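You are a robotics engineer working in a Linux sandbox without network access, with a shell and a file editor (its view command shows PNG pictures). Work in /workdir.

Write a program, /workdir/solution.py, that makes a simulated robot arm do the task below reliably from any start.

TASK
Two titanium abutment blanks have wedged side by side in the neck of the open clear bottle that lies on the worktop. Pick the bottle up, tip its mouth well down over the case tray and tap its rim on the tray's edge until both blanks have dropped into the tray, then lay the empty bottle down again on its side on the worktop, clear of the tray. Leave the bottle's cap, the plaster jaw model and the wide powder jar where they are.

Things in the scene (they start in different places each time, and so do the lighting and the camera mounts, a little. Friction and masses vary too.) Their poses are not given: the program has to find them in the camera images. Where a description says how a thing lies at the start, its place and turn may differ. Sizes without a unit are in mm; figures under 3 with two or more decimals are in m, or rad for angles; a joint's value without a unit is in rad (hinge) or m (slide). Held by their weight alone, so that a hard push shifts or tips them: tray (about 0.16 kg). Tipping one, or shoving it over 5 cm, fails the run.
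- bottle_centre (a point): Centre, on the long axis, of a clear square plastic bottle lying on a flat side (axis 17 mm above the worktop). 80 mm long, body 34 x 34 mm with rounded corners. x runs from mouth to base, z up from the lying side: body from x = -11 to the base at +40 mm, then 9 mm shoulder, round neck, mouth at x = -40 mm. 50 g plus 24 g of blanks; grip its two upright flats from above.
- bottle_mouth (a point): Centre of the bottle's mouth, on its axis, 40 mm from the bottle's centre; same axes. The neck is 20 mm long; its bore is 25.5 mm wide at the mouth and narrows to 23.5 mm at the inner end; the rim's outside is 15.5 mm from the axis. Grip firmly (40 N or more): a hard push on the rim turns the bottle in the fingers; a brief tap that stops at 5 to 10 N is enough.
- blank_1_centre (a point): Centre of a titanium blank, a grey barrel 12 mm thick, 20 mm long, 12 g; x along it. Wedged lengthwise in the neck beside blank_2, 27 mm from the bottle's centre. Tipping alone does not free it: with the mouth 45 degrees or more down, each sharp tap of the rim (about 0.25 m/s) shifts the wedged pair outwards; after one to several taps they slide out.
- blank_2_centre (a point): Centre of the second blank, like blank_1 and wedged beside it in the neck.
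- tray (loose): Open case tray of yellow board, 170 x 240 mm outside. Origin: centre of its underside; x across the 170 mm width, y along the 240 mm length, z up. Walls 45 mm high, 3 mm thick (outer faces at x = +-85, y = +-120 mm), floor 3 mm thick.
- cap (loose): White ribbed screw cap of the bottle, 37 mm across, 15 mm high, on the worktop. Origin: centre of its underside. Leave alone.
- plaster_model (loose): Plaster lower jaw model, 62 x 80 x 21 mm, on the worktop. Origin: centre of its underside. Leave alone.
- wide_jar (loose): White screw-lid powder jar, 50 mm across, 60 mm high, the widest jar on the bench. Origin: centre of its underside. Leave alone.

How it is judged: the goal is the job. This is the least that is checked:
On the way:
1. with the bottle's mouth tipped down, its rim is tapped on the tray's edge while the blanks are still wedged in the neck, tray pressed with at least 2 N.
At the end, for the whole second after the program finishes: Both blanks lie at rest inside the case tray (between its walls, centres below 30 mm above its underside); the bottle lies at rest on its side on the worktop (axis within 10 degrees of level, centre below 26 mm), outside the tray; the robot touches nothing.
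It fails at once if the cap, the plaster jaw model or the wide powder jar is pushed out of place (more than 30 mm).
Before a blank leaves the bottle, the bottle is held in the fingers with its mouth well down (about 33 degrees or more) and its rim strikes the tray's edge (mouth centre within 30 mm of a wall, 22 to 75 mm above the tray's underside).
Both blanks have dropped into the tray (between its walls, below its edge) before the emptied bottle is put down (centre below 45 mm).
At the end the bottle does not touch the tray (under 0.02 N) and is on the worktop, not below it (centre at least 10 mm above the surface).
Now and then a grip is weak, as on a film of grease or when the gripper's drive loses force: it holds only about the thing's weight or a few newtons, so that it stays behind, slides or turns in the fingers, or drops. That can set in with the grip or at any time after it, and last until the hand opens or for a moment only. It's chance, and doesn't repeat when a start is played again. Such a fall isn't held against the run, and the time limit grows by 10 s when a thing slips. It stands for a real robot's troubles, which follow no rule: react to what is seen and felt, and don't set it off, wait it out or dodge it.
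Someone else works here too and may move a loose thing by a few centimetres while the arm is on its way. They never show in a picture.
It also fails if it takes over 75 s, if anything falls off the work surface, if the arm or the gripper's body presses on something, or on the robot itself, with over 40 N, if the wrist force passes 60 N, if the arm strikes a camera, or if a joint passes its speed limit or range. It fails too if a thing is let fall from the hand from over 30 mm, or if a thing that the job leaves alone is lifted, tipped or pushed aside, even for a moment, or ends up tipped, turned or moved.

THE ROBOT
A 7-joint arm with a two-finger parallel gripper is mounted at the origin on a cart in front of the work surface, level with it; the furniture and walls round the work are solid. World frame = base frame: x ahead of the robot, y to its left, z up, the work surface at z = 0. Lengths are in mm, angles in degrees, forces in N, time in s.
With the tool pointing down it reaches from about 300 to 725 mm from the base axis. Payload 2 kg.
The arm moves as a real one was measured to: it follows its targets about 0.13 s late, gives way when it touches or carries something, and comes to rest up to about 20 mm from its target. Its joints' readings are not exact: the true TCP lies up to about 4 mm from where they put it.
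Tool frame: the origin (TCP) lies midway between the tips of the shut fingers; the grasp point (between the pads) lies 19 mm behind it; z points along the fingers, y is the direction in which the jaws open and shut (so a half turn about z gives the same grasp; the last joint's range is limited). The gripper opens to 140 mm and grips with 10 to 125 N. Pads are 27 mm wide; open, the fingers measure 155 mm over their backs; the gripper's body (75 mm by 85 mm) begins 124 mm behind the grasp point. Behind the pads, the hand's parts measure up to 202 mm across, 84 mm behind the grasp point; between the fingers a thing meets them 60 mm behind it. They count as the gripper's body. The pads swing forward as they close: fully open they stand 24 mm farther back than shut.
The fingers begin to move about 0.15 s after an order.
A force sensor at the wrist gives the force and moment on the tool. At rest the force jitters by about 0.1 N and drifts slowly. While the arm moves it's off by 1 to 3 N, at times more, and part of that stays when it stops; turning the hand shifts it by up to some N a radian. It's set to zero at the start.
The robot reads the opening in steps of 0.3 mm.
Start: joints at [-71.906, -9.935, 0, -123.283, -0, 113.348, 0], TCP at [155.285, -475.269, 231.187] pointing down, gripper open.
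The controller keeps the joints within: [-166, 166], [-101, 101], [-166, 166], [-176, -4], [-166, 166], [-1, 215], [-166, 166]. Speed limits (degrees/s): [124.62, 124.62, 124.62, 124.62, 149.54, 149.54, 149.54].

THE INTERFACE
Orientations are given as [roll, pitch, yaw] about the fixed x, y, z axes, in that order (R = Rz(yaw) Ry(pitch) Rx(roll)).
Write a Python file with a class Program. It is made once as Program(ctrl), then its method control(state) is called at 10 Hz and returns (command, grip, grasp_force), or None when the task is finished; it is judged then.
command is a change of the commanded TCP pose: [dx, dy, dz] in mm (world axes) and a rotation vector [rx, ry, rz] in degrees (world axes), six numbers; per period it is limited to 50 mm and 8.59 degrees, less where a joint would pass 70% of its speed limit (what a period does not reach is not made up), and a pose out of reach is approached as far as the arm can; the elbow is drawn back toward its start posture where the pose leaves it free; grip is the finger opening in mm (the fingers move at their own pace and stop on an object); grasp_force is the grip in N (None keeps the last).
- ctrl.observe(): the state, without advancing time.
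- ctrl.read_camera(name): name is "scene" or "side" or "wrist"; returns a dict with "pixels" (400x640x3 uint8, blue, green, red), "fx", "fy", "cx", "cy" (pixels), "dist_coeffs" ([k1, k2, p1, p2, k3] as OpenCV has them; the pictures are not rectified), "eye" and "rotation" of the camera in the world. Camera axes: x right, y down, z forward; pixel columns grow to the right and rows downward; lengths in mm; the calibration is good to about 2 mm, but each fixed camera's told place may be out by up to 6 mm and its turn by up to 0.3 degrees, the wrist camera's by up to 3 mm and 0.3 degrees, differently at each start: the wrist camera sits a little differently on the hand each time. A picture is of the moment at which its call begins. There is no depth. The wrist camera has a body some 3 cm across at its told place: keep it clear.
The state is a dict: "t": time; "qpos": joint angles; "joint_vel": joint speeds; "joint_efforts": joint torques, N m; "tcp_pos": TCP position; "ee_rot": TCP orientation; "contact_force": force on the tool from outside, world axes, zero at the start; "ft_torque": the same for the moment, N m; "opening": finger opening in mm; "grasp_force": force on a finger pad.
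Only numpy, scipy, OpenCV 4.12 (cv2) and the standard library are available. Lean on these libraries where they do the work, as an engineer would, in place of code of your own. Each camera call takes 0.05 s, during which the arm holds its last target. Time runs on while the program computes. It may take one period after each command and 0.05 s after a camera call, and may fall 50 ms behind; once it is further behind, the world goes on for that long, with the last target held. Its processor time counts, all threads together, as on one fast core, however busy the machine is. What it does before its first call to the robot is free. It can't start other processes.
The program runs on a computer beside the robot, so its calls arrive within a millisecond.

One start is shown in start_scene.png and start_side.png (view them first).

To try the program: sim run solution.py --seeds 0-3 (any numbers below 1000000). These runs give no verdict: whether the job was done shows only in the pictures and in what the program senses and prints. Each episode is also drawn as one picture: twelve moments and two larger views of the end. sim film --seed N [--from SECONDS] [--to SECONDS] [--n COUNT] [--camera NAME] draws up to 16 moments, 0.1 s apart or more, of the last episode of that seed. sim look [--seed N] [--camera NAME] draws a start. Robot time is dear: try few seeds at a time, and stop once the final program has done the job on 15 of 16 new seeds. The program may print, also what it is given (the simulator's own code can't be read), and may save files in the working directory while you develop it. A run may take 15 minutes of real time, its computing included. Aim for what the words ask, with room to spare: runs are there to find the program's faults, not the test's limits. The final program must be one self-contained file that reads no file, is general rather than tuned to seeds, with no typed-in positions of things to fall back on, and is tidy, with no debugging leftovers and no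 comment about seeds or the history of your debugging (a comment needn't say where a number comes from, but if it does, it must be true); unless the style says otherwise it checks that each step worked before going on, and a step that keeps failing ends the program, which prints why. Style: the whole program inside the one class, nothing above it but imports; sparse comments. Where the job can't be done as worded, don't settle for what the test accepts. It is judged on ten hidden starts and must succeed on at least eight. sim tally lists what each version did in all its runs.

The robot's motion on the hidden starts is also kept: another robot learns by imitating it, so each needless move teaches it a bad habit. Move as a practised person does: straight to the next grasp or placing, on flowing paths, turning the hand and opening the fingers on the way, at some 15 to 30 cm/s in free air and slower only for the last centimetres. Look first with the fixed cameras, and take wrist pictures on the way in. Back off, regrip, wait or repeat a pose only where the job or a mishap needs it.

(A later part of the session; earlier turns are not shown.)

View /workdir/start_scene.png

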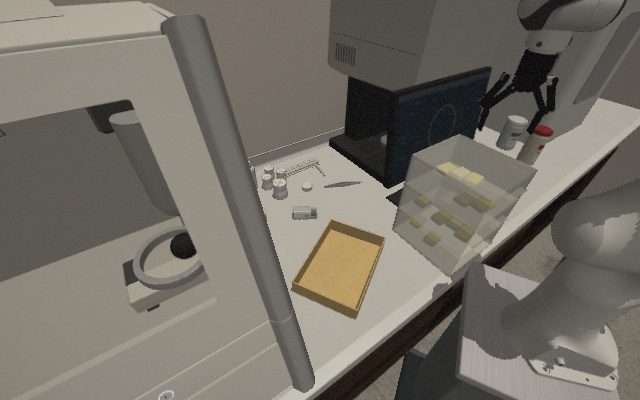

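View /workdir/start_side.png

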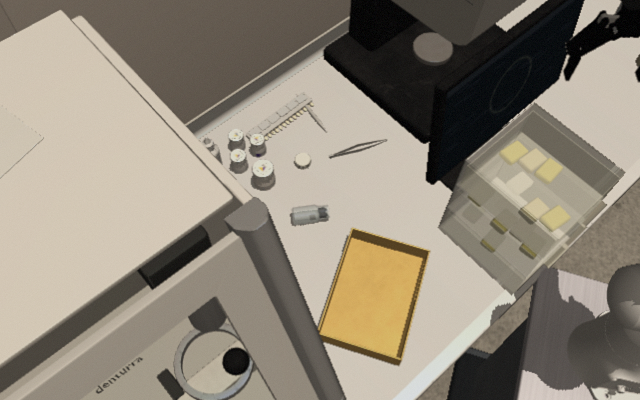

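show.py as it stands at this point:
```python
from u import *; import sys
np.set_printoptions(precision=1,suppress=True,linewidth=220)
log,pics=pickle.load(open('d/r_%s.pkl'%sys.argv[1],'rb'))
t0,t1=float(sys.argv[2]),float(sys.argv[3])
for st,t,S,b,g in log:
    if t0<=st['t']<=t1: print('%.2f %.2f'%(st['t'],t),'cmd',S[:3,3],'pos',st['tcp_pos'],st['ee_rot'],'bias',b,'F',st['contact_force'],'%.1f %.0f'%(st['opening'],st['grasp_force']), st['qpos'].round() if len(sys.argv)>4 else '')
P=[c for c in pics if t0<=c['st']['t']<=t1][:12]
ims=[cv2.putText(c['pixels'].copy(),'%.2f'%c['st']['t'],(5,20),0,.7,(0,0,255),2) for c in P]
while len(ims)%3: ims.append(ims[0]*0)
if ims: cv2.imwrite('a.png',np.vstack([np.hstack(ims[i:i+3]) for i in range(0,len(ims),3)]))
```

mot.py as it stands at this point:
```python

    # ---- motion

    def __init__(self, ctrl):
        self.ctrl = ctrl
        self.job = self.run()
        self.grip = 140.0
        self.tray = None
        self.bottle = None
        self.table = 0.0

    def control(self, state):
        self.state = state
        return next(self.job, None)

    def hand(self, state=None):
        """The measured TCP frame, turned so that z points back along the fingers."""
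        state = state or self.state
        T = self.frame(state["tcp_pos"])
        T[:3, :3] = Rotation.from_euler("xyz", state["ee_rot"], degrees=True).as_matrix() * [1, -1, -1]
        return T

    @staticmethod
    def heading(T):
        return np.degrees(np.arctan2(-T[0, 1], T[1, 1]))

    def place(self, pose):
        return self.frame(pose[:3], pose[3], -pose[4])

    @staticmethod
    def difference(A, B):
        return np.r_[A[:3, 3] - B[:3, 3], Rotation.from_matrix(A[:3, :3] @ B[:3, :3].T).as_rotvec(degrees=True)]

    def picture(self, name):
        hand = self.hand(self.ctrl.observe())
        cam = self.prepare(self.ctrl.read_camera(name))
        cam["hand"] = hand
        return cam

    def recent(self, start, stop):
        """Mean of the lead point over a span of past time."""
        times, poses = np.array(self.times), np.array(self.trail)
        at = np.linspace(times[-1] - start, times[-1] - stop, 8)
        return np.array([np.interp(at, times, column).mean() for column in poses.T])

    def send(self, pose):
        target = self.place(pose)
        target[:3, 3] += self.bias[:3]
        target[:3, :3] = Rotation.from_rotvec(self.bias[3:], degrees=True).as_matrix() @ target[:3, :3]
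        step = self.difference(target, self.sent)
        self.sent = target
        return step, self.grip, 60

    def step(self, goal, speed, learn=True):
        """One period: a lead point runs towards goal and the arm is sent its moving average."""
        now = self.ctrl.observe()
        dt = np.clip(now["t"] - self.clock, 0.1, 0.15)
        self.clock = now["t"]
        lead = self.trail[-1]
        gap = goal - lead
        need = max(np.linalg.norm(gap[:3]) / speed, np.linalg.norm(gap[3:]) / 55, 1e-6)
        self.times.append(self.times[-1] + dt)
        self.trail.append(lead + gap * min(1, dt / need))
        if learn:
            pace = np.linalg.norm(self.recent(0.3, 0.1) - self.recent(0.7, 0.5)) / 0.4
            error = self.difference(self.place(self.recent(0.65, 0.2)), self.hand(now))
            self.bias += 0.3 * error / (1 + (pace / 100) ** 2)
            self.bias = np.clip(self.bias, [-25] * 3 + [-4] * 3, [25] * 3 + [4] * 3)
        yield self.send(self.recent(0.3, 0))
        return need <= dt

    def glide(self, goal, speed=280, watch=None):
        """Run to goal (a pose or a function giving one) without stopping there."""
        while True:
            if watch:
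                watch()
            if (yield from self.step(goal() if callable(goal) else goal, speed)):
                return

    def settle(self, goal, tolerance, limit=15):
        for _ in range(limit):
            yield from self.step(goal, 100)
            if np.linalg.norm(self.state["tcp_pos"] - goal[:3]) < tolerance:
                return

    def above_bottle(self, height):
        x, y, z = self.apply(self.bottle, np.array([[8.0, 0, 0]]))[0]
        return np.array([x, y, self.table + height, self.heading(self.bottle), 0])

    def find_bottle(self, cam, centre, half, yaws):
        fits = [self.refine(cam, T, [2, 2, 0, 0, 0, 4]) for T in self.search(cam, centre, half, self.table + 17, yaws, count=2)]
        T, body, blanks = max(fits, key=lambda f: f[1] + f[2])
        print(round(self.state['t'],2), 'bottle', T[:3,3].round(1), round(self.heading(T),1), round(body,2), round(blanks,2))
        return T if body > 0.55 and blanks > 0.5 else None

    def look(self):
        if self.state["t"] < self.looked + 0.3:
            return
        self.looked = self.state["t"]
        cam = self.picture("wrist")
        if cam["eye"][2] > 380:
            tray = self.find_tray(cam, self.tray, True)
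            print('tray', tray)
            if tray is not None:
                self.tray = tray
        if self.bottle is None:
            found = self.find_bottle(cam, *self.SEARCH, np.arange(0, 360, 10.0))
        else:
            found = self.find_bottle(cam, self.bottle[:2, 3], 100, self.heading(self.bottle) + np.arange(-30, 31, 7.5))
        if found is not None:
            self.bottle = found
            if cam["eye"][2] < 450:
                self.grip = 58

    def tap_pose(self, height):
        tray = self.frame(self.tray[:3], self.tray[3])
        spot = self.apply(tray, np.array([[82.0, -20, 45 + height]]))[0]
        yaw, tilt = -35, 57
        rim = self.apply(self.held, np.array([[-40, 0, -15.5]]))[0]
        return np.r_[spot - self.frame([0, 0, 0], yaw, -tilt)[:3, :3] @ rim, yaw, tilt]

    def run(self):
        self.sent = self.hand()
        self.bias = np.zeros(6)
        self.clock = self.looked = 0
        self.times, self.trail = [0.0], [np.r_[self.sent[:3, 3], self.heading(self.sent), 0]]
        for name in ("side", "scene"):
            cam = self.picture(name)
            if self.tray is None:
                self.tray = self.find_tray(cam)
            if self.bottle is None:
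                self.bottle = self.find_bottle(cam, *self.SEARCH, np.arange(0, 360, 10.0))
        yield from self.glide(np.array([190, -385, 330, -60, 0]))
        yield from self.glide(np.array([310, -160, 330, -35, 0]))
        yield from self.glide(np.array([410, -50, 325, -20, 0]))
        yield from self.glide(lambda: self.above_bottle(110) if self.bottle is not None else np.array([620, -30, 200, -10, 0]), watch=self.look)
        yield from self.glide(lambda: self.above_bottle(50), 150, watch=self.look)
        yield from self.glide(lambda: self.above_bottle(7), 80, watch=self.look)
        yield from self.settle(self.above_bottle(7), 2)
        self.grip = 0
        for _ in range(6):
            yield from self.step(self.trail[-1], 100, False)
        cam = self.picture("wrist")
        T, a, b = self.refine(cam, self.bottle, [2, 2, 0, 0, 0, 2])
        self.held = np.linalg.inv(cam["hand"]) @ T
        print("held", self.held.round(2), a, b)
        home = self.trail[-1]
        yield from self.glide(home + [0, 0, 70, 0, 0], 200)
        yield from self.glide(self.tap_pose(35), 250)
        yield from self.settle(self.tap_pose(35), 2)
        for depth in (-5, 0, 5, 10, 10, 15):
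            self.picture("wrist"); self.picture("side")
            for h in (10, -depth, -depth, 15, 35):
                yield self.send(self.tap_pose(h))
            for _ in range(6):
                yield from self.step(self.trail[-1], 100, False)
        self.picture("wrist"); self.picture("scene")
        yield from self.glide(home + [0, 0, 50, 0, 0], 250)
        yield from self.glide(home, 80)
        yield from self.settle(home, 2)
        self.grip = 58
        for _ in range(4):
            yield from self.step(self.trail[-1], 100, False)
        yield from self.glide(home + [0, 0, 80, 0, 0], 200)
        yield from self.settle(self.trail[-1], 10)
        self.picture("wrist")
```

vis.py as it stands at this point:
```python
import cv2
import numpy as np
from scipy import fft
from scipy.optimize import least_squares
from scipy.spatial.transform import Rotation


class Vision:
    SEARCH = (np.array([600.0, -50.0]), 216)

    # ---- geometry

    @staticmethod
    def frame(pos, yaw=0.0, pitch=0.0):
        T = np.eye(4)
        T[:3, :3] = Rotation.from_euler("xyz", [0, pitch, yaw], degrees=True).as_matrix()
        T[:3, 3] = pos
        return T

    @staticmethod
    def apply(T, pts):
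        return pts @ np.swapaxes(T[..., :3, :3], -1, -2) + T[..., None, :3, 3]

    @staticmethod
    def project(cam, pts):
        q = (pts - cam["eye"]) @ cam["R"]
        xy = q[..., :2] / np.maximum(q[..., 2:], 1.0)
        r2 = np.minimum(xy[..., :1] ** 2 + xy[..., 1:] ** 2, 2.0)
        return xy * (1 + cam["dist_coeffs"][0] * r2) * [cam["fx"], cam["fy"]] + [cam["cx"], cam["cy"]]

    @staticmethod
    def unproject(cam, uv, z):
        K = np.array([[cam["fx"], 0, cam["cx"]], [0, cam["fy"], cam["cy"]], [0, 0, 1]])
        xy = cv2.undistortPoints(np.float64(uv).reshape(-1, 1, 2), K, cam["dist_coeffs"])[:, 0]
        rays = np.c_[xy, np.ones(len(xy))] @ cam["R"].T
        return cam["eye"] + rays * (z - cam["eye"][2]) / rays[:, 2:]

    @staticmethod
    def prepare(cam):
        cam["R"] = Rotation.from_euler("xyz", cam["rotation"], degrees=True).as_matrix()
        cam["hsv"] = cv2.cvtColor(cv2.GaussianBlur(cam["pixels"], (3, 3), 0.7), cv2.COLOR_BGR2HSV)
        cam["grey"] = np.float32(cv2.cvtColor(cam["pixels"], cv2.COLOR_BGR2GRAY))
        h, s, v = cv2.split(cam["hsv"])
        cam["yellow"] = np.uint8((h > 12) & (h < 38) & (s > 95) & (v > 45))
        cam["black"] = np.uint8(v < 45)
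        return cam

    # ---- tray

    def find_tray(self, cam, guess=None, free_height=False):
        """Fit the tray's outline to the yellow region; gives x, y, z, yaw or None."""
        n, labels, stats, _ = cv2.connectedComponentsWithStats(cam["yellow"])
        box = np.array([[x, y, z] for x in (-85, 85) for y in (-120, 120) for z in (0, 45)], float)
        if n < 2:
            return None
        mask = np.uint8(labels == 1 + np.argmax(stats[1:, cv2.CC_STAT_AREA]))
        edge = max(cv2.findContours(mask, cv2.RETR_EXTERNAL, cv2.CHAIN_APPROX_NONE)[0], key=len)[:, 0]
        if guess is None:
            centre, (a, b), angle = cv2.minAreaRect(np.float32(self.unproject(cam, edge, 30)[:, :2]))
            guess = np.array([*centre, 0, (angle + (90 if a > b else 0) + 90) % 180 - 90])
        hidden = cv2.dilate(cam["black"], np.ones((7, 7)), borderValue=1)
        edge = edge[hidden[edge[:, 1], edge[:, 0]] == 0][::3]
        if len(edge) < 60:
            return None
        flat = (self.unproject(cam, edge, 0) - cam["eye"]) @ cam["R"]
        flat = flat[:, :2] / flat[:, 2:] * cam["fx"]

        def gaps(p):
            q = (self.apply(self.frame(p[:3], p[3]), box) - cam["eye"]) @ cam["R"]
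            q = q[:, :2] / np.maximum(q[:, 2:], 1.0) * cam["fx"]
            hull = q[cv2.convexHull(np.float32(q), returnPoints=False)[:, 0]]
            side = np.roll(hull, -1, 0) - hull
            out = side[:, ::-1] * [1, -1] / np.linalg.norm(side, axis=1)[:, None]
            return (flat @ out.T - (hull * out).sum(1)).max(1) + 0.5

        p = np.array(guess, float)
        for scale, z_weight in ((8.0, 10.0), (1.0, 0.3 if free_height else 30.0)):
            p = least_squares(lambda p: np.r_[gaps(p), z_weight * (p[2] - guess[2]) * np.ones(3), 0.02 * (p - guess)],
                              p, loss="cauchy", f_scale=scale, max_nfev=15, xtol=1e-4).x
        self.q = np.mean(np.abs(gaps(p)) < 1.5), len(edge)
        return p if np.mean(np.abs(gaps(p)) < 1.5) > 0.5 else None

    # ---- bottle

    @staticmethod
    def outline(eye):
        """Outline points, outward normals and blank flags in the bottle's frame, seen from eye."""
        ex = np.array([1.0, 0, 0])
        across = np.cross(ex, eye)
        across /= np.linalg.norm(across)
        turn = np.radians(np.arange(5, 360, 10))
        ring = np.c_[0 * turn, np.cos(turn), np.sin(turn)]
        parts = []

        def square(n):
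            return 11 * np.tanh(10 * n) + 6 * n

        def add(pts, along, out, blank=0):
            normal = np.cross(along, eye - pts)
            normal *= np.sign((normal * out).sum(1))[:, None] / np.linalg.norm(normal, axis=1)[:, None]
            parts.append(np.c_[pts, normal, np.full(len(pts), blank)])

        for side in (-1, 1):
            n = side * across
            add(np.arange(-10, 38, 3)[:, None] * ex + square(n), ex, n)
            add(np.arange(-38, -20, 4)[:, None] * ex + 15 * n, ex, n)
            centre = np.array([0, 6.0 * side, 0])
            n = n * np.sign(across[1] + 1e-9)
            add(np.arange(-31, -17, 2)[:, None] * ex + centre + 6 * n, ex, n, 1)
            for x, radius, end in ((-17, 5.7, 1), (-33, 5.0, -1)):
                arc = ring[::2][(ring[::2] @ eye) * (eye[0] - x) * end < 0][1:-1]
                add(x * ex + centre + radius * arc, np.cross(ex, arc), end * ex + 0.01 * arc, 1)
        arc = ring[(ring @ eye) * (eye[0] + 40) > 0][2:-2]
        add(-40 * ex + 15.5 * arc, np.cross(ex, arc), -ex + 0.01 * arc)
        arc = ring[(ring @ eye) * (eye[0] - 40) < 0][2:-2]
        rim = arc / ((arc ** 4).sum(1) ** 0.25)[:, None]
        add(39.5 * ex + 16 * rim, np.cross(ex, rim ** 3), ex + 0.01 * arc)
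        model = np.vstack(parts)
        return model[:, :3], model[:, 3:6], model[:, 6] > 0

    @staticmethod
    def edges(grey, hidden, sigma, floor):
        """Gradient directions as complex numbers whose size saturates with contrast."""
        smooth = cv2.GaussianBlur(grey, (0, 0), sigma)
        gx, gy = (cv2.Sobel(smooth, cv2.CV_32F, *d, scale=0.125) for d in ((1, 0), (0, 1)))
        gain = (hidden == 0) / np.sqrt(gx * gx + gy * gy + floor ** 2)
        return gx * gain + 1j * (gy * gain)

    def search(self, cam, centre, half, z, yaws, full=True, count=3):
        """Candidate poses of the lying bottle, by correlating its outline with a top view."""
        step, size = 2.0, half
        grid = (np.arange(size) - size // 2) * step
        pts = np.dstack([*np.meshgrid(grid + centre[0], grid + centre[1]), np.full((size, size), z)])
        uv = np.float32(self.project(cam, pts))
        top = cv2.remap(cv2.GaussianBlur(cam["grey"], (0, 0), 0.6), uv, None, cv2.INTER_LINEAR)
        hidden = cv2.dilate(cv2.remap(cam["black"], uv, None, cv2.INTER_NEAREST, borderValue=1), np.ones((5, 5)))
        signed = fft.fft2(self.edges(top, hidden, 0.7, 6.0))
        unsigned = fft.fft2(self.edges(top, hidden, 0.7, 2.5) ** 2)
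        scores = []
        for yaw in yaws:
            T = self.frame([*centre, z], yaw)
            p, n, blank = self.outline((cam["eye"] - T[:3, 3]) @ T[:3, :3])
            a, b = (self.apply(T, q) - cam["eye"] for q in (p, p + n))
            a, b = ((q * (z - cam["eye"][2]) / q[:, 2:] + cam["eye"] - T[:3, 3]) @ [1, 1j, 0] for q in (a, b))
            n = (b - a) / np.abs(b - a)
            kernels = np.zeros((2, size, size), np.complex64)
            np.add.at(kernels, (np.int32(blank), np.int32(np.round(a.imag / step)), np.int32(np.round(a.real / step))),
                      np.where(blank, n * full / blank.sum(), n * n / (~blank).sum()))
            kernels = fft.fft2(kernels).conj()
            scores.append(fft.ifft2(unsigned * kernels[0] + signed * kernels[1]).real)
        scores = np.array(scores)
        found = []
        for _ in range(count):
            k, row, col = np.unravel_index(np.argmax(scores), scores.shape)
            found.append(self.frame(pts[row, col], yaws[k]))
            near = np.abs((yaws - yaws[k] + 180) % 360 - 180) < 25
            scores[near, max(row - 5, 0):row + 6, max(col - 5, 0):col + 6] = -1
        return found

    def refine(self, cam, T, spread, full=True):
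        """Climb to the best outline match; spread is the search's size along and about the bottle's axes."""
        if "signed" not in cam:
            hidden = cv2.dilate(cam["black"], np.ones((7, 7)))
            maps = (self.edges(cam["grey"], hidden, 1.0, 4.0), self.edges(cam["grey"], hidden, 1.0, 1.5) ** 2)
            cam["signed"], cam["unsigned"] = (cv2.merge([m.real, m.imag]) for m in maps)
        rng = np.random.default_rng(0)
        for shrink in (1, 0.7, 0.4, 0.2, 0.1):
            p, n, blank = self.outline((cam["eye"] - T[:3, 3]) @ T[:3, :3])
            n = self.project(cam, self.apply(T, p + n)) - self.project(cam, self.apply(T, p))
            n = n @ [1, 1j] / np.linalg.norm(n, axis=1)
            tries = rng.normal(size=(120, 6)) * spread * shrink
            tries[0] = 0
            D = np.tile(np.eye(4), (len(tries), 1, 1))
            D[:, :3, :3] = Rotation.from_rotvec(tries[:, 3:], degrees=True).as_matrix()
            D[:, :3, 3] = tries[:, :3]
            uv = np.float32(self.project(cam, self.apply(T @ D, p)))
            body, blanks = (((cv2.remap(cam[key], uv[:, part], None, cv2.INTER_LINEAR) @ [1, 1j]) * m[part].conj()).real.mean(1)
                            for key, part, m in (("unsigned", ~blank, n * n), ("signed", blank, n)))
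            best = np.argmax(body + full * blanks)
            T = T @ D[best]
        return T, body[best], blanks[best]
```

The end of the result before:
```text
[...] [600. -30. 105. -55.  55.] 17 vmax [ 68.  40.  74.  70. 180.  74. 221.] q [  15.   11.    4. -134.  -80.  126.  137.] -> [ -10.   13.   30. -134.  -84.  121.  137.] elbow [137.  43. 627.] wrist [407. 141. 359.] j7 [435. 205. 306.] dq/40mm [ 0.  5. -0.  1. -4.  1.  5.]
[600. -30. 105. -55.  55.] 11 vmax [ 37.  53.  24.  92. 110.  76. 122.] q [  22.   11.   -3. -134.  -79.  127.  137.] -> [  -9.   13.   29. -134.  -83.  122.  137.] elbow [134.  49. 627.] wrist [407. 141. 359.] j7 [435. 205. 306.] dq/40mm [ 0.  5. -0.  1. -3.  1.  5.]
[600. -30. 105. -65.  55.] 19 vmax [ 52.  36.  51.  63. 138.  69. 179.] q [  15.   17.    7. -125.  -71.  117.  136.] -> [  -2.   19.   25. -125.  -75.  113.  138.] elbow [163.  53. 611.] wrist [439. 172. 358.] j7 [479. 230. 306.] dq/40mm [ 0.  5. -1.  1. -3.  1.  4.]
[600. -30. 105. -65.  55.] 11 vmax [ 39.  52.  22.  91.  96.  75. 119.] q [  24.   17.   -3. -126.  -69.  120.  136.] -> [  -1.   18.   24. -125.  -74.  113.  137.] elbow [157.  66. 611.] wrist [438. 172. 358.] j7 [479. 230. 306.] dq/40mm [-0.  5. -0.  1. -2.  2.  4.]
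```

```bash
cd /workdir; python3 - <<'E'
import re
s=open('mot.py').read()
s=s.replace("def step(self, goal, speed, learn=True):","def step(self, goal, speed, learn=True):")
s=s.replace("np.linalg.norm(gap[3:]) / 55, 1e-6)","abs(gap[3]) / 70, abs(gap[4]) / 33, 1e-6)")
s=s.replace("spot = self.apply(tray, np.array([[82.0, -20, 45 + height]]))[0]","spot = self.apply(tray, np.array([[82.0, -40, 45 + height]]))[0]")
s=s.replace("yaw, tilt = -35, 57","yaw, tilt = np.clip(self.tray[3] - 42, -52, -42), 55")
s=s.replace("""        yield from self.glide(home + [0, 0, 70, 0, 0], 200)
""","""        yield from self.glide(home + [0, 0, 45, 0, 0], 200)
        via = np.r_[(home[:2] * 2 + self.tap_pose(35)[:2]) / 3, 85, self.tap_pose(35)[3], 10]
        yield from self.glide(via, 250)
""")
s=s.replace("        yield from self.glide(home + [0, 0, 50, 0, 0], 250)\n","        yield from self.glide(via, 250)\n        yield from self.glide(home + [0, 0, 40, 0, 0], 250)\n")
s=s.replace("for depth in (-5, 0, 5, 10, 10, 15):","for depth in (-10, 3, 10, 10, 15):")
s=s.replace("""self.picture("wrist"); self.picture("side")""","""self.picture("wrist"); print(self.state['t'], 'contact pose', self.tap_pose(0))""")
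open('mot.py','w').write(s)
E
(sed 's/^class Vision/class Program/' vis.py; cat mot.py wrap.py) > dev.py; sim run dev.py --seeds 1 | tail -12;  python3 show.py 4391 6.6 16 q
```

View /workdir/a.png

```text
    held [[  1.    -0.06   0.   -11.31]
     [  0.06   1.     0.    -1.04]
     [ -0.    -0.     1.    11.89]
     [  0.     0.     0.     1.  ]] 0.3493800396404627 0.6773985821417048
    9.475 contact pose [538.61505426 -34.47458263  86.46829744 -42.          55.        ]
    10.625 contact pose [538.61505426 -34.47458263  86.46829744 -42.          55.        ]
    11.775 contact pose [538.61505426 -34.47458263  86.46829744 -42.          55.        ]
    12.925 contact pose [538.61505426 -34.47458263  86.46829744 -42.          55.        ]
    14.075 contact pose [538.61505426 -34.47458263  86.46829744 -42.          55.        ]
    tag 4391
seed 1 drawn, picture: /workdir/pics/film_16_1.png
1 run
6.67 6.67 cmd [708.4  -0.1  30.3] pos [710.   -2.9   5. ] [-179.9   -0.     1.1] bias [-0.4  3.2  3.   0.5 -0.5  0.4] F [ 0.9  2.7 -0.6] 33.6 9 [ -6.  40.   7. -87.  -6. 127.   2.]
6.78 6.78 cmd [706.1  -0.6  45.7] pos [710.7  -2.9   6.7] [-179.9   -0.1    1.1] bias [-0.7  3.1  4.3  0.5 -0.4  0.4] F [ 0.2  3.2 -1.8] 33.6 9 [ -6.  40.   7. -87.  -5. 127.   2.]
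6.88 6.88 cmd [700.8  -1.5  58.1] pos [713.3  -3.1  13.2] [-179.9   -0.6    1. ] bias [-1.4  3.1  5.5  0.5 -0.4  0.4] F [ 1.7  2.9 -1.9] 31.1 65 [ -6.  39.   7. -87.  -5. 127.   2.]
6.97 6.97 cmd [692.6  -2.8  66.2] pos [715.7  -3.3  25.5] [-179.7   -1.1    0.4] bias [-2.4  3.1  6.1  0.5 -0.3  0.3] F [ 0.2  3.8 -1.1] 31.1 65 [ -5.  38.   6. -87.  -4. 127.   2.]
7.08 7.08 cmd [681.9  -4.5  71.7] pos [716.6  -4.4  40.4] [-179.7   -1.9   -2. ] bias [-3.9  3.1  6.3  0.4 -0.1  0.3] F [2.2 3.2 1. ] 31.1 65 [ -5.  37.   6. -88.  -4. 126.   4.]
7.17 7.17 cmd [671.2  -6.1  76.9] pos [711.4  -6.3  53.4] [-179.8   -2.4   -6.5] bias [-5.4  3.2  6.2  0.4 -0.   0.3] F [ 0.4  3.2 -0.5] 31.1 65 [ -4.  34.   5. -90.  -3. 127.   8.]
7.28 7.28 cmd [660.6  -7.6  82.1] pos [703.9  -7.9  62.6] [179.9  -3.6 -12.5] bias [-6.8  3.4  6.   0.4  0.   0.4] F [ 1.9  0.5 -0.9] 31.1 65 [ -3.  31.   3. -94.  -3. 129.  14.]
7.38 7.38 cmd [651.9  -9.   86.3] pos [693.5  -7.7  68.3] [179.9  -4.8 -19.2] bias [-7.9  3.4  5.8  0.5  0.1  0.5] F [-0.   1.4 -0.2] 31.1 65 [ -1.  28.   2. -99.  -3. 131.  21.]
7.47 7.47 cmd [644.3 -10.7  89.7] pos [681.1  -5.7  72.5] [-179.8   -5.8  -26.1] bias [-8.7  2.9  5.7  0.4  0.   0.6] F [1.1 1.8 1.4] 31.1 65 [   1.   25.   -0. -103.   -3.  133.   29.]
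7.58 7.58 cmd [637.4 -12.7  92.5] pos [668.8  -5.4  76.4] [-179.9   -6.9  -32. ] bias [-9.1  2.1  5.8  0.4 -0.   0.7] F [-0.2  1.5 -0.7] 31.1 65 [   2.   22.   -2. -107.   -4.  135.   36.]
7.67 7.67 cmd [630.5 -14.8  94.9] pos [658.9  -7.3  80.3] [179.9  -8.5 -36.3] bias [-9.1  1.2  5.8  0.3 -0.1  0.8] F [ 0.9 -0.1 -0.4] 31.1 65 [   4.   20.   -3. -110.   -6.  137.   42.]
7.78 7.78 cmd [622.1 -17.   97.6] pos [651.7 -10.4  83.7] [179.6 -10.7 -38.8] bias [-9.2  0.6  6.   0.3 -0.2  0.7] F [0.6 0.8 0.7] 31.1 65 [   6.   18.   -4. -114.   -9.  139.   47.]
7.88 7.88 cmd [613.4 -18.5 100.5] pos [646.  -14.9  86.2] [179.4 -13.5 -39.9] bias [-9.5  0.5  6.2  0.4 -0.3  0.5] F [ 0.8  1.9 -0.3] 31.1 65 [   7.   15.   -5. -117.  -13.  142.   52.]
7.97 7.97 cmd [604.7 -19.5 103.4] pos [639.7 -19.6  88.4] [179.1 -16.9 -40.5] bias [-9.9  1.1  6.4  0.6 -0.3  0.3] F [1.2 2.  0.6] 31.1 65 [   8.   13.   -6. -121.  -19.  145.   58.]
8.07 8.07 cmd [596.  -20.3 106.4] pos [631.3 -22.8  90.5] [178.9 -20.3 -40.8] bias [-10.3   1.8   6.7   0.9  -0.2   0.2] F [-0.7  2.4  0.4] 31.1 65 [  10.   11.   -7. -125.  -26.  148.   65.]
8.18 8.18 cmd [587.6 -21.1 109.4] pos [621.4 -24.   92.8] [178.8 -23.6 -41. ] bias [-10.4   2.5   7.    1.1  -0.2   0.1] F [0.2 1.5 0.1] 31.1 65 [  11.    8.   -8. -129.  -33.  150.   72.]
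8.28 8.28 cmd [579.6 -22.1 112.4] pos [611.1 -24.3  95.7] [178.8 -26.8 -41.1] bias [-10.1   3.1   7.4   1.4  -0.2   0. ] F [-0.6  2.2  0.5] 31.1 65 [  12.    6.   -8. -133.  -41.  151.   80.]
8.38 8.38 cmd [571.8 -23.3 115.4] pos [600.8 -24.7  98.6] [179.  -29.9 -41.3] bias [-9.6  3.4  7.6  1.6 -0.2 -0. ] F [-0.   2.2  1.8] 31.1 65 [  12.    4.   -8. -136.  -50.  152.   88.]
8.47 8.47 cmd [564.2 -24.5 118.3] pos [591.3 -25.9 101.4] [179.3 -32.9 -41.5] bias [-8.9  3.7  7.9  1.7 -0.2 -0. ] F [ 0.2  2.3 -1. ] 31.1 65 [  13.    2.   -8. -139.  -58.  152.   96.]
8.57 8.57 cmd [556.6 -26.1 121.3] pos [582.9 -25.2 103.4] [180.  -35.7 -41.7] bias [-8.1  3.7  8.3  1.7 -0.1 -0.1] F [ 0.5  2.6 -0.3] 31.1 65 [  13.    0.   -8. -141.  -65.  152.  104.]
8.68 8.68 cmd [549.1 -27.9 124.6] pos [573.9 -24.7 104.5] [-179.5  -38.4  -41.9] bias [-7.3  3.3  8.9  1.6 -0.2 -0.1] F [-0.9  2.  -0.9] 31.1 65 [  13.   -1.   -7. -144.  -72.  151.  111.]
8.78 8.78 cmd [542.4 -29.8 127.9] pos [564.7 -25.5 105.8] [-179.5  -41.3  -42.1] bias [-6.3  2.8  9.7  1.5 -0.2 -0.2] F [-0.1  2.1  0.2] 31.1 65 [  13.   -3.   -5. -146.  -78.  149.  117.]
8.88 8.88 cmd [537.8 -31.4 130.7] pos [556.  -27.  107.9] [-179.7  -44.3  -42.2] bias [-5.2  2.3 10.7  1.4 -0.4 -0.2] F [-0.8  1.9  0.1] 31.1 65 [  13.   -4.   -4. -148.  -83.  147.  123.]
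8.97 8.97 cmd [535.7 -32.5 132.8] pos [548.1 -28.4 110.5] [-179.9  -47.3  -42.2] bias [-4.   1.7 11.7  1.2 -0.5 -0.1] F [-1.7  2.  -0.3] 31.1 65 [  14.   -5.   -2. -150.  -87.  144.  128.]
9.07 9.07 cmd [536.1 -33.5 134.3] pos [541.4 -29.4 113.1] [180.  -49.7 -42.3] bias [-2.5  1.  12.8  1.  -0.7 -0.1] F [-1.7  2.6 -0.4] 31.1 65 [  14.   -5.   -1. -151.  -89.  141.  132.]
9.18 9.18 cmd [537.8 -34.3 135.4] pos [537.2 -30.4 115.5] [179.9 -51.5 -42.3] bias [-0.8  0.2 14.   0.7 -1.  -0. ] F [-1.2  3.3 -0.2] 31.1 65 [  14.   -6.   -0. -152.  -91.  139.  135.]
9.28 9.28 cmd [539.2 -35.  136.4] pos [535.7 -31.7 117.7] [179.9 -52.5 -42.2] bias [ 0.6 -0.5 14.9  0.4 -1.4  0.1] F [-1.6  3.4 -0.1] 31.1 65 [  15.   -6.    0. -153.  -92.  138.  136.]
9.38 9.38 cmd [539.9 -35.3 136.8] pos [536.7 -33.4 119.9] [179.9 -53.2 -42.2] bias [ 1.3 -0.8 15.3  0.1 -1.8  0.2] F [-1.1  2.   0.3] 31.1 65 [  15.   -6.    0. -153.  -93.  138.  136.]
9.47 9.53 cmd [539.9 -35.3 111.8] pos [538.2 -35.  122. ] [-180.   -53.7  -42.2] bias [ 1.3 -0.8 15.3  0.1 -1.8  0.2] F [-1.1  2.6 -0.1] 31.1 65 [  15.   -6.    0. -153.  -93.  137.  137.]
9.62 9.62 cmd [539.9 -35.3 111.8] pos [540.2 -36.  124.2] [-179.6  -54.6  -42.4] bias [ 1.3 -0.8 15.3  0.1 -1.8  0.2] F [-0.5  2.6  2. ] 31.1 65 [  15.   -6.    1. -153.  -94.  137.  138.]
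9.72 9.72 cmd [539.9 -35.3 111.8] pos [539.4 -36.5 120.3] [-178.7  -55.1  -42.9] bias [ 1.3 -0.8 15.3  0.1 -1.8  0.2] F [-0.7  2.1  0.3] 31.1 65 [  15.   -6.    1. -153.  -96.  137.  140.]
9.82 9.82 cmd [539.9 -35.3 116.8] pos [536.2 -37.3 112.5] [-178.9  -55.   -42.9] bias [ 1.3 -0.8 15.3  0.1 -1.8  0.2] F [-0.8  2.9  0.3] 31.1 65 [  15.   -5.    1. -154.  -97.  136.  142.]
9.93 9.93 cmd [539.9 -35.3 136.8] pos [534.3 -37.8 107.5] [-179.3  -54.8  -42.7] bias [ 1.3 -0.8 15.3  0.1 -1.8  0.2] F [-1.4  2.8 -0.8] 31.1 65 [  15.   -4.    1. -154.  -97.  136.  142.]
10.03 10.03 cmd [539.9 -35.3 136.8] pos [534.5 -37.7 107.6] [-179.3  -54.8  -42.7] bias [ 1.3 -0.8 15.3  0.1 -1.8  0.2] F [-1.2  2.6 -0.7] 31.1 65 [  15.   -4.    1. -154.  -97.  136.  142.]
10.12 10.12 cmd [539.9 -35.3 136.8] pos [537.8 -36.8 113.2] [-178.8  -55.2  -42.9] bias [ 1.3 -0.8 15.3  0.1 -1.8  0.2] F [-0.3  2.6  0.7] 31.1 65 [  15.   -5.    1. -153.  -97.  136.  142.]
10.22 10.22 cmd [539.9 -35.3 136.8] pos [540.8 -36.1 120.2] [-178.3  -55.6  -43.1] bias [ 1.3 -0.8 15.3  0.1 -1.8  0.2] F [-0.5  2.6  1.1] 31.1 65 [  15.   -6.    1. -153.  -97.  136.  141.]
10.32 10.32 cmd [539.9 -35.3 136.8] pos [542.6 -35.6 125.1] [-177.8  -55.8  -43.4] bias [ 1.3 -0.8 15.3  0.1 -1.8  0.2] F [-0.5  2.1  1. ] 31.1 65 [  15.   -6.    1. -153.  -97.  136.  141.]
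10.43 10.43 cmd [539.9 -35.3 136.8] pos [543.3 -35.5 126.9] [-177.6  -55.9  -43.5] bias [ 1.3 -0.8 15.3  0.1 -1.8  0.2] F [-1.   2.8  0.8] 31.1 65 [  15.   -6.    1. -153.  -97.  136.  141.]
10.53 10.53 cmd [539.9 -35.3 136.8] pos [543.3 -35.5 127. ] [-177.6  -56.   -43.5] bias [ 1.3 -0.8 15.3  0.1 -1.8  0.2] F [-1.1  2.8  0.4] 31.1 65 [  15.   -6.    1. -153.  -97.  136.  141.]
10.62 10.68 cmd [539.9 -35.3 111.8] pos [543.3 -35.5 127. ] [-177.6  -56.   -43.5] bias [ 1.3 -0.8 15.3  0.1 -1.8  0.2] F [-0.8  2.9  0.2] 31.1 65 [  15.   -6.    1. -153.  -97.  136.  141.]
10.78 10.78 cmd [539.9 -35.3  98.8] pos [543.  -35.6 126.7] [-177.7  -55.9  -43.4] bias [ 1.3 -0.8 15.3  0.1 -1.8  0.2] F [-1.   3.4  1.4] 31.1 65 [  15.   -6.    1. -153.  -97.  136.  141.]
10.88 10.88 cmd [539.9 -35.3  98.8] pos [540.2 -36.  120.7] [-178.   -55.7  -43.3] bias [ 1.3 -0.8 15.3  0.1 -1.8  0.2] F [-1.4  2.8  1.8] 31.1 65 [  15.   -6.    1. -154.  -97.  136.  142.]
10.97 10.97 cmd [539.9 -35.3 116.8] pos [536.9 -36.8 109.4] [-178.3  -55.4  -43.2] bias [ 1.3 -0.8 15.3  0.1 -1.8  0.2] F [-0.1  2.7  1.3] 31.1 65 [  15.   -4.    1. -154.  -98.  136.  144.]
11.07 11.07 cmd [539.9 -35.3 136.8] pos [532.7 -38.1  99. ] [-179.3  -55.   -42.6] bias [ 1.3 -0.8 15.3  0.1 -1.8  0.2] F [-2.6  2.8 -0.6] 31.1 65 [  15.   -3.    1. -154.  -99.  136.  144.]
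11.18 11.18 cmd [539.9 -35.3 136.8] pos [533.4 -37.9  99.4] [-179.3  -55.   -42.6] bias [ 1.3 -0.8 15.3  0.1 -1.8  0.2] F [-2.   2.4 -1. ] 31.1 65 [  15.   -3.    1. -154.  -99.  136.  144.]
11.28 11.28 cmd [539.9 -35.3 136.8] pos [537.6 -37.2 108.9] [-179.1  -55.3  -42.7] bias [ 1.3 -0.8 15.3  0.1 -1.8  0.2] F [-0.4  3.8  0.2] 31.1 65 [  15.   -4.    1. -153.  -98.  136.  143.]
11.38 11.38 cmd [539.9 -35.3 136.8] pos [541.9 -36.4 120.2] [-178.5  -55.8  -43.1] bias [ 1.3 -0.8 15.3  0.1 -1.8  0.2] F [-0.5  3.3  1.4] 31.1 65 [  15.   -5.    1. -153.  -97.  136.  142.]
11.47 11.47 cmd [539.9 -35.3 136.8] pos [544.4 -35.8 127.5] [-177.9  -56.2  -43.4] bias [ 1.3 -0.8 15.3  0.1 -1.8  0.2] F [-0.6  2.4  0.2] 31.1 65 [  15.   -6.    1. -153.  -97.  136.  141.]
11.57 11.57 cmd [539.9 -35.3 136.8] pos [545.4 -35.5 130.1] [-177.6  -56.3  -43.6] bias [ 1.3 -0.8 15.3  0.1 -1.8  0.2] F [-1.   2.9  0.6] 31.1 65 [  15.   -6.    1. -153.  -97.  136.  141.]
11.68 11.68 cmd [539.9 -35.3 136.8] pos [545.3 -35.5 130. ] [-177.6  -56.3  -43.6] bias [ 1.3 -0.8 15.3  0.1 -1.8  0.2] F [-1.1  2.7  0.1] 31.1 65 [  15.   -6.    1. -153.  -97.  136.  141.]
11.78 11.82 cmd [539.9 -35.3 111.8] pos [545.3 -35.5 130.1] [-177.6  -56.3  -43.6] bias [ 1.3 -0.8 15.3  0.1 -1.8  0.2] F [-1.   2.9  0. ] 31.1 65 [  15.   -6.    1. -153.  -97.  136.  141.]
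11.93 11.93 cmd [539.9 -35.3  91.8] pos [544.6 -35.8 129.2] [-177.8  -56.3  -43.4] bias [ 1.3 -0.8 15.3  0.1 -1.8  0.2] F [-0.2  2.9  1.9] 31.1 65 [  15.   -6.    1. -153.  -97.  136.  141.]
12.03 12.03 cmd [539.9 -35.3  91.8] pos [541.  -36.4 122. ] [-178.   -56.   -43.3] bias [ 1.3 -0.8 15.3  0.1 -1.8  0.2] F [0.3 2.2 2. ] 31.1 65 [  15.   -6.    1. -154.  -97.  136.  142.]
12.12 12.12 cmd [539.9 -35.3 116.8] pos [537.1 -36.8 107.7] [-178.1  -55.7  -43.2] bias [ 1.3 -0.8 15.3  0.1 -1.8  0.2] F [ 0.4  3.3 -0.5] 31.1 65 [  15.   -4.    1. -154.  -99.  136.  144.]
12.22 12.22 cmd [539.9 -35.3 136.8] pos [531.8 -38.3  93.9] [-179.3  -55.1  -42.6] bias [ 1.3 -0.8 15.3  0.1 -1.8  0.2] F [-2.4  3.5 -1.3] 31.1 65 [  15.   -2.    1. -154.  -99.  136.  145.]
12.32 12.32 cmd [539.9 -35.3 136.8] pos [533.  -38.1  94.8] [-179.4  -55.   -42.5] bias [ 1.3 -0.8 15.3  0.1 -1.8  0.2] F [-1.   1.9 -2. ] 31.1 65 [  15.   -2.    1. -153.  -99.  136.  145.]
12.43 12.43 cmd [539.9 -35.3 136.8] pos [537.9 -37.6 106.7] [-179.3  -55.4  -42.6] bias [ 1.3 -0.8 15.3  0.1 -1.8  0.2] F [-0.8  2.2  1.1] 31.1 65 [  15.   -3.    1. -153.  -98.  136.  143.]
12.53 12.53 cmd [539.9 -35.3 136.8] pos [542.8 -36.6 120.4] [-178.6  -56.   -43. ] bias [ 1.3 -0.8 15.3  0.1 -1.8  0.2] F [-1.1  3.   2.1] 31.1 65 [  15.   -5.    1. -153.  -97.  136.  142.]
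12.62 12.62 cmd [539.9 -35.3 136.8] pos [545.9 -35.8 129.2] [-177.9  -56.4  -43.4] bias [ 1.3 -0.8 15.3  0.1 -1.8  0.2] F [-0.9  2.8  1.4] 31.1 65 [  15.   -6.    1. -153.  -97.  136.  141.]
12.72 12.72 cmd [539.9 -35.3 136.8] pos [546.9 -35.6 132. ] [-177.6  -56.6  -43.6] bias [ 1.3 -0.8 15.3  0.1 -1.8  0.2] F [-1.3  2.6  1. ] 31.1 65 [  15.   -6.    1. -153.  -97.  136.  141.]
12.82 12.82 cmd [539.9 -35.3 136.8] pos [546.5 -35.7 131.6] [-177.7  -56.6  -43.6] bias [ 1.3 -0.8 15.3  0.1 -1.8  0.2] F [-1.2  2.8  0.5] 31.1 65 [  15.   -6.    1. -153.  -97.  136.  141.]
12.93 12.97 cmd [539.9 -35.3 111.8] pos [545.8 -35.9 131. ] [-177.8  -56.5  -43.5] bias [ 1.3 -0.8 15.3  0.1 -1.8  0.2] F [-0.7  2.8  0.5] 31.1 65 [  15.   -6.    1. -153.  -97.  136.  141.]
13.07 13.07 cmd [539.9 -35.3  91.8] pos [544.7 -36.2 129.8] [-178.   -56.5  -43.3] bias [ 1.3 -0.8 15.3  0.1 -1.8  0.2] F [-0.6  3.5  1.6] 31.1 65 [  15.   -6.    1. -153.  -97.  136.  141.]
13.18 13.18 cmd [539.9 -35.3  91.8] pos [541.1 -36.8 122.6] [-178.2  -56.2  -43.2] bias [ 1.3 -0.8 15.3  0.1 -1.8  0.2] F [-0.9  4.2  2.8] 31.1 65 [  15.   -6.    1. -154.  -97.  136.  142.]
13.28 13.28 cmd [539.9 -35.3 116.8] pos [537.1 -37.  108. ] [-178.2  -55.8  -43.2] bias [ 1.3 -0.8 15.3  0.1 -1.8  0.2] F [0.6 4.  0.5] 31.1 65 [  15.   -4.    1. -154.  -99.  136.  144.]
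13.38 13.38 cmd [539.9 -35.3 136.8] pos [531.9 -38.2  94.1] [-179.3  -55.1  -42.5] bias [ 1.3 -0.8 15.3  0.1 -1.8  0.2] F [-1.9  3.5 -2.4] 31.1 65 [  15.   -2.    1. -154.  -99.  136.  145.]
13.47 13.47 cmd [539.9 -35.3 136.8] pos [533.  -38.1  95. ] [-179.4  -55.1  -42.5] bias [ 1.3 -0.8 15.3  0.1 -1.8  0.2] F [-2.3  2.1 -1.5] 31.1 65 [  15.   -2.    1. -153.  -99.  136.  145.]
13.57 13.57 cmd [539.9 -35.3 136.8] pos [538.  -37.4 106.8] [-179.3  -55.4  -42.6] bias [ 1.3 -0.8 15.3  0.1 -1.8  0.2] F [-0.8  2.3  0.6] 31.1 65 [  15.   -3.    1. -153.  -98.  136.  143.]
13.68 13.68 cmd [539.9 -35.3 136.8] pos [542.8 -36.5 120.5] [-178.6  -56.   -43. ] bias [ 1.3 -0.8 15.3  0.1 -1.8  0.2] F [-0.3  2.4  1.1] 31.1 65 [  15.   -5.    1. -153.  -97.  136.  142.]
13.78 13.78 cmd [539.9 -35.3 136.8] pos [545.9 -35.7 129.3] [-177.9  -56.5  -43.4] bias [ 1.3 -0.8 15.3  0.1 -1.8  0.2] F [-0.5  2.4  1.2] 31.1 65 [  15.   -6.    1. -153.  -97.  136.  141.]
13.88 13.88 cmd [539.9 -35.3 136.8] pos [546.9 -35.5 132.1] [-177.6  -56.6  -43.6] bias [ 1.3 -0.8 15.3  0.1 -1.8  0.2] F [-0.9  2.8  0.8] 31.1 65 [  15.   -6.    1. -153.  -97.  136.  141.]
13.97 13.97 cmd [539.9 -35.3 136.8] pos [546.5 -35.7 131.8] [-177.7  -56.6  -43.5] bias [ 1.3 -0.8 15.3  0.1 -1.8  0.2] F [-1.1  3.   0.5] 31.1 65 [  15.   -6.    1. -153.  -97.  136.  141.]
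14.07 14.12 cmd [539.9 -35.3 111.8] pos [545.8 -35.8 131.2] [-177.8  -56.6  -43.5] bias [ 1.3 -0.8 15.3  0.1 -1.8  0.2] F [-1.   3.   0.3] 31.1 65 [  15.   -6.    1. -153.  -97.  136.  141.]
14.22 14.22 cmd [539.9 -35.3  86.8] pos [544.6 -36.1 130. ] [-178.   -56.5  -43.3] bias [ 1.3 -0.8 15.3  0.1 -1.8  0.2] F [-0.8  2.9  2.5] 31.1 65 [  15.   -6.    1. -153.  -97.  136.  141.]
14.32 14.32 cmd [539.9 -35.3  86.8] pos [541.2 -36.7 122.6] [-178.2  -56.3  -43.2] bias [ 1.3 -0.8 15.3  0.1 -1.8  0.2] F [-1.5  3.2  2.8] 31.1 65 [  15.   -6.    1. -154.  -98.  136.  142.]
14.43 14.43 cmd [539.9 -35.3 116.8] pos [537.2 -36.9 106.5] [-178.1  -55.9  -43.3] bias [ 1.3 -0.8 15.3  0.1 -1.8  0.2] F [-0.2  3.1  0.5] 31.1 65 [  15.   -4.    1. -154.  -99.  136.  145.]
14.53 14.53 cmd [539.9 -35.3 136.8] pos [531.3 -38.4  90.6] [-179.3  -55.1  -42.5] bias [ 1.3 -0.8 15.3  0.1 -1.8  0.2] F [-4.3  4.7 -1.1] 31.1 65 [  15.   -2.    1. -154. -100.  135.  146.]
14.62 14.62 cmd [539.9 -35.3 136.8] pos [534.4 -38.3  94.2] [-179.4  -55.3  -42.6] bias [ 1.3 -0.8 15.3  0.1 -1.8  0.2] F [-1.   3.2 -1.2] 31.1 65 [  15.   -2.    1. -153.  -99.  135.  146.]
14.72 14.72 cmd [539.9 -35.3 136.8] pos [539.4 -37.8 107.4] [-179.4  -55.6  -42.6] bias [ 1.3 -0.8 15.3  0.1 -1.8  0.2] F [-0.9  2.8  0.4] 31.1 65 [  15.   -3.    1. -153.  -98.  135.  143.]
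14.82 14.82 cmd [539.9 -35.3 136.8] pos [544.2 -36.9 121.9] [-178.7  -56.3  -43. ] bias [ 1.3 -0.8 15.3  0.1 -1.8  0.2] F [-0.4  2.4  1.2] 31.1 65 [  15.   -5.    1. -153.  -97.  135.  142.]
14.93 14.93 cmd [539.9 -35.3 136.8] pos [547.1 -36.2 130.9] [-177.9  -56.8  -43.5] bias [ 1.3 -0.8 15.3  0.1 -1.8  0.2] F [-0.9  2.5  1.2] 31.1 65 [  15.   -6.    1. -153.  -97.  135.  141.]
15.03 15.03 cmd [539.9 -35.3 136.8] pos [547.5 -36.1 133.4] [-177.7  -56.9  -43.6] bias [ 1.3 -0.8 15.3  0.1 -1.8  0.2] F [-0.9  2.2  0.7] 31.1 65 [  15.   -6.    1. -153.  -97.  135.  141.]
15.12 15.12 cmd [539.9 -35.3 136.8] pos [546.6 -36.5 132.5] [-177.9  -56.8  -43.5] bias [ 1.3 -0.8 15.3  0.1 -1.8  0.2] F [-1.3  2.4  0.5] 31.1 65 [  15.   -6.    1. -153.  -97.  135.  141.]
15.22 15.32 cmd [541.4 -34.  132.7] pos [545.7 -36.6 131.7] [-178.   -56.8  -43.3] bias [-0.7 -0.2 12.3  0.2 -1.2  0.1] F [-1.1  2.8 -0.3] 31.1 65 [  15.   -6.    1. -153.  -97.  135.  141.]
15.43 15.43 cmd [545.2 -32.4 128.3] pos [544.5 -36.3 130.3] [-178.2  -56.5  -43.3] bias [-2.3  0.4  9.7  0.3 -0.6  0. ] F [-0.7  1.8  1.3] 31.1 65 [  15.   -6.    1. -153.  -97.  135.  141.]
15.53 15.53 cmd [553.  -31.1 124.5] pos [541.  -33.8 125.4] [-178.9  -55.1  -42.8] bias [-2.2  0.4  8.4  0.4 -0.3 -0. ] F [-2.3  3.7  0.2] 31.1 65 [  15.   -6.    1. -153.  -95.  136.  139.]
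15.62 15.62 cmd [562.6 -30.  121.7] pos [539.3 -31.1 120.2] [-179.7  -52.7  -42.2] bias [-1.  -0.1  8.2  0.4 -0.2 -0. ] F [-2.9  3.2 -0.7] 31.1 65 [  14.   -6.    1. -152.  -92.  138.  136.]
15.72 15.72 cmd [572.5 -29.  119. ] pos [541.9 -29.5 118. ] [179.9 -49.6 -42. ] bias [ 0.6 -0.6  8.2  0.3 -0.3  0. ] F [-1.8  3.3 -1.3] 31.1 65 [  14.   -6.   -0. -151.  -88.  141.  131.]
15.82 15.82 cmd [582.2 -27.8 115.6] pos [548.8 -29.4 119.5] [179.9 -46.4 -42.2] bias [ 2.  -0.9  7.5  0.2 -0.5  0.1] F [-1.   2.9 -0.5] 31.1 65 [  13.   -6.   -2. -149.  -84.  144.  125.]
15.93 15.93 cmd [591.8 -26.2 111.6] pos [557.7 -30.1 121.6] [-179.9  -43.3  -42.4] bias [ 3.2 -0.8  6.1  0.1 -0.6  0.1] F [-0.1  2.4  1.1] 31.1 65 [  12.   -6.   -3. -147.  -78.  147.  118.]
```

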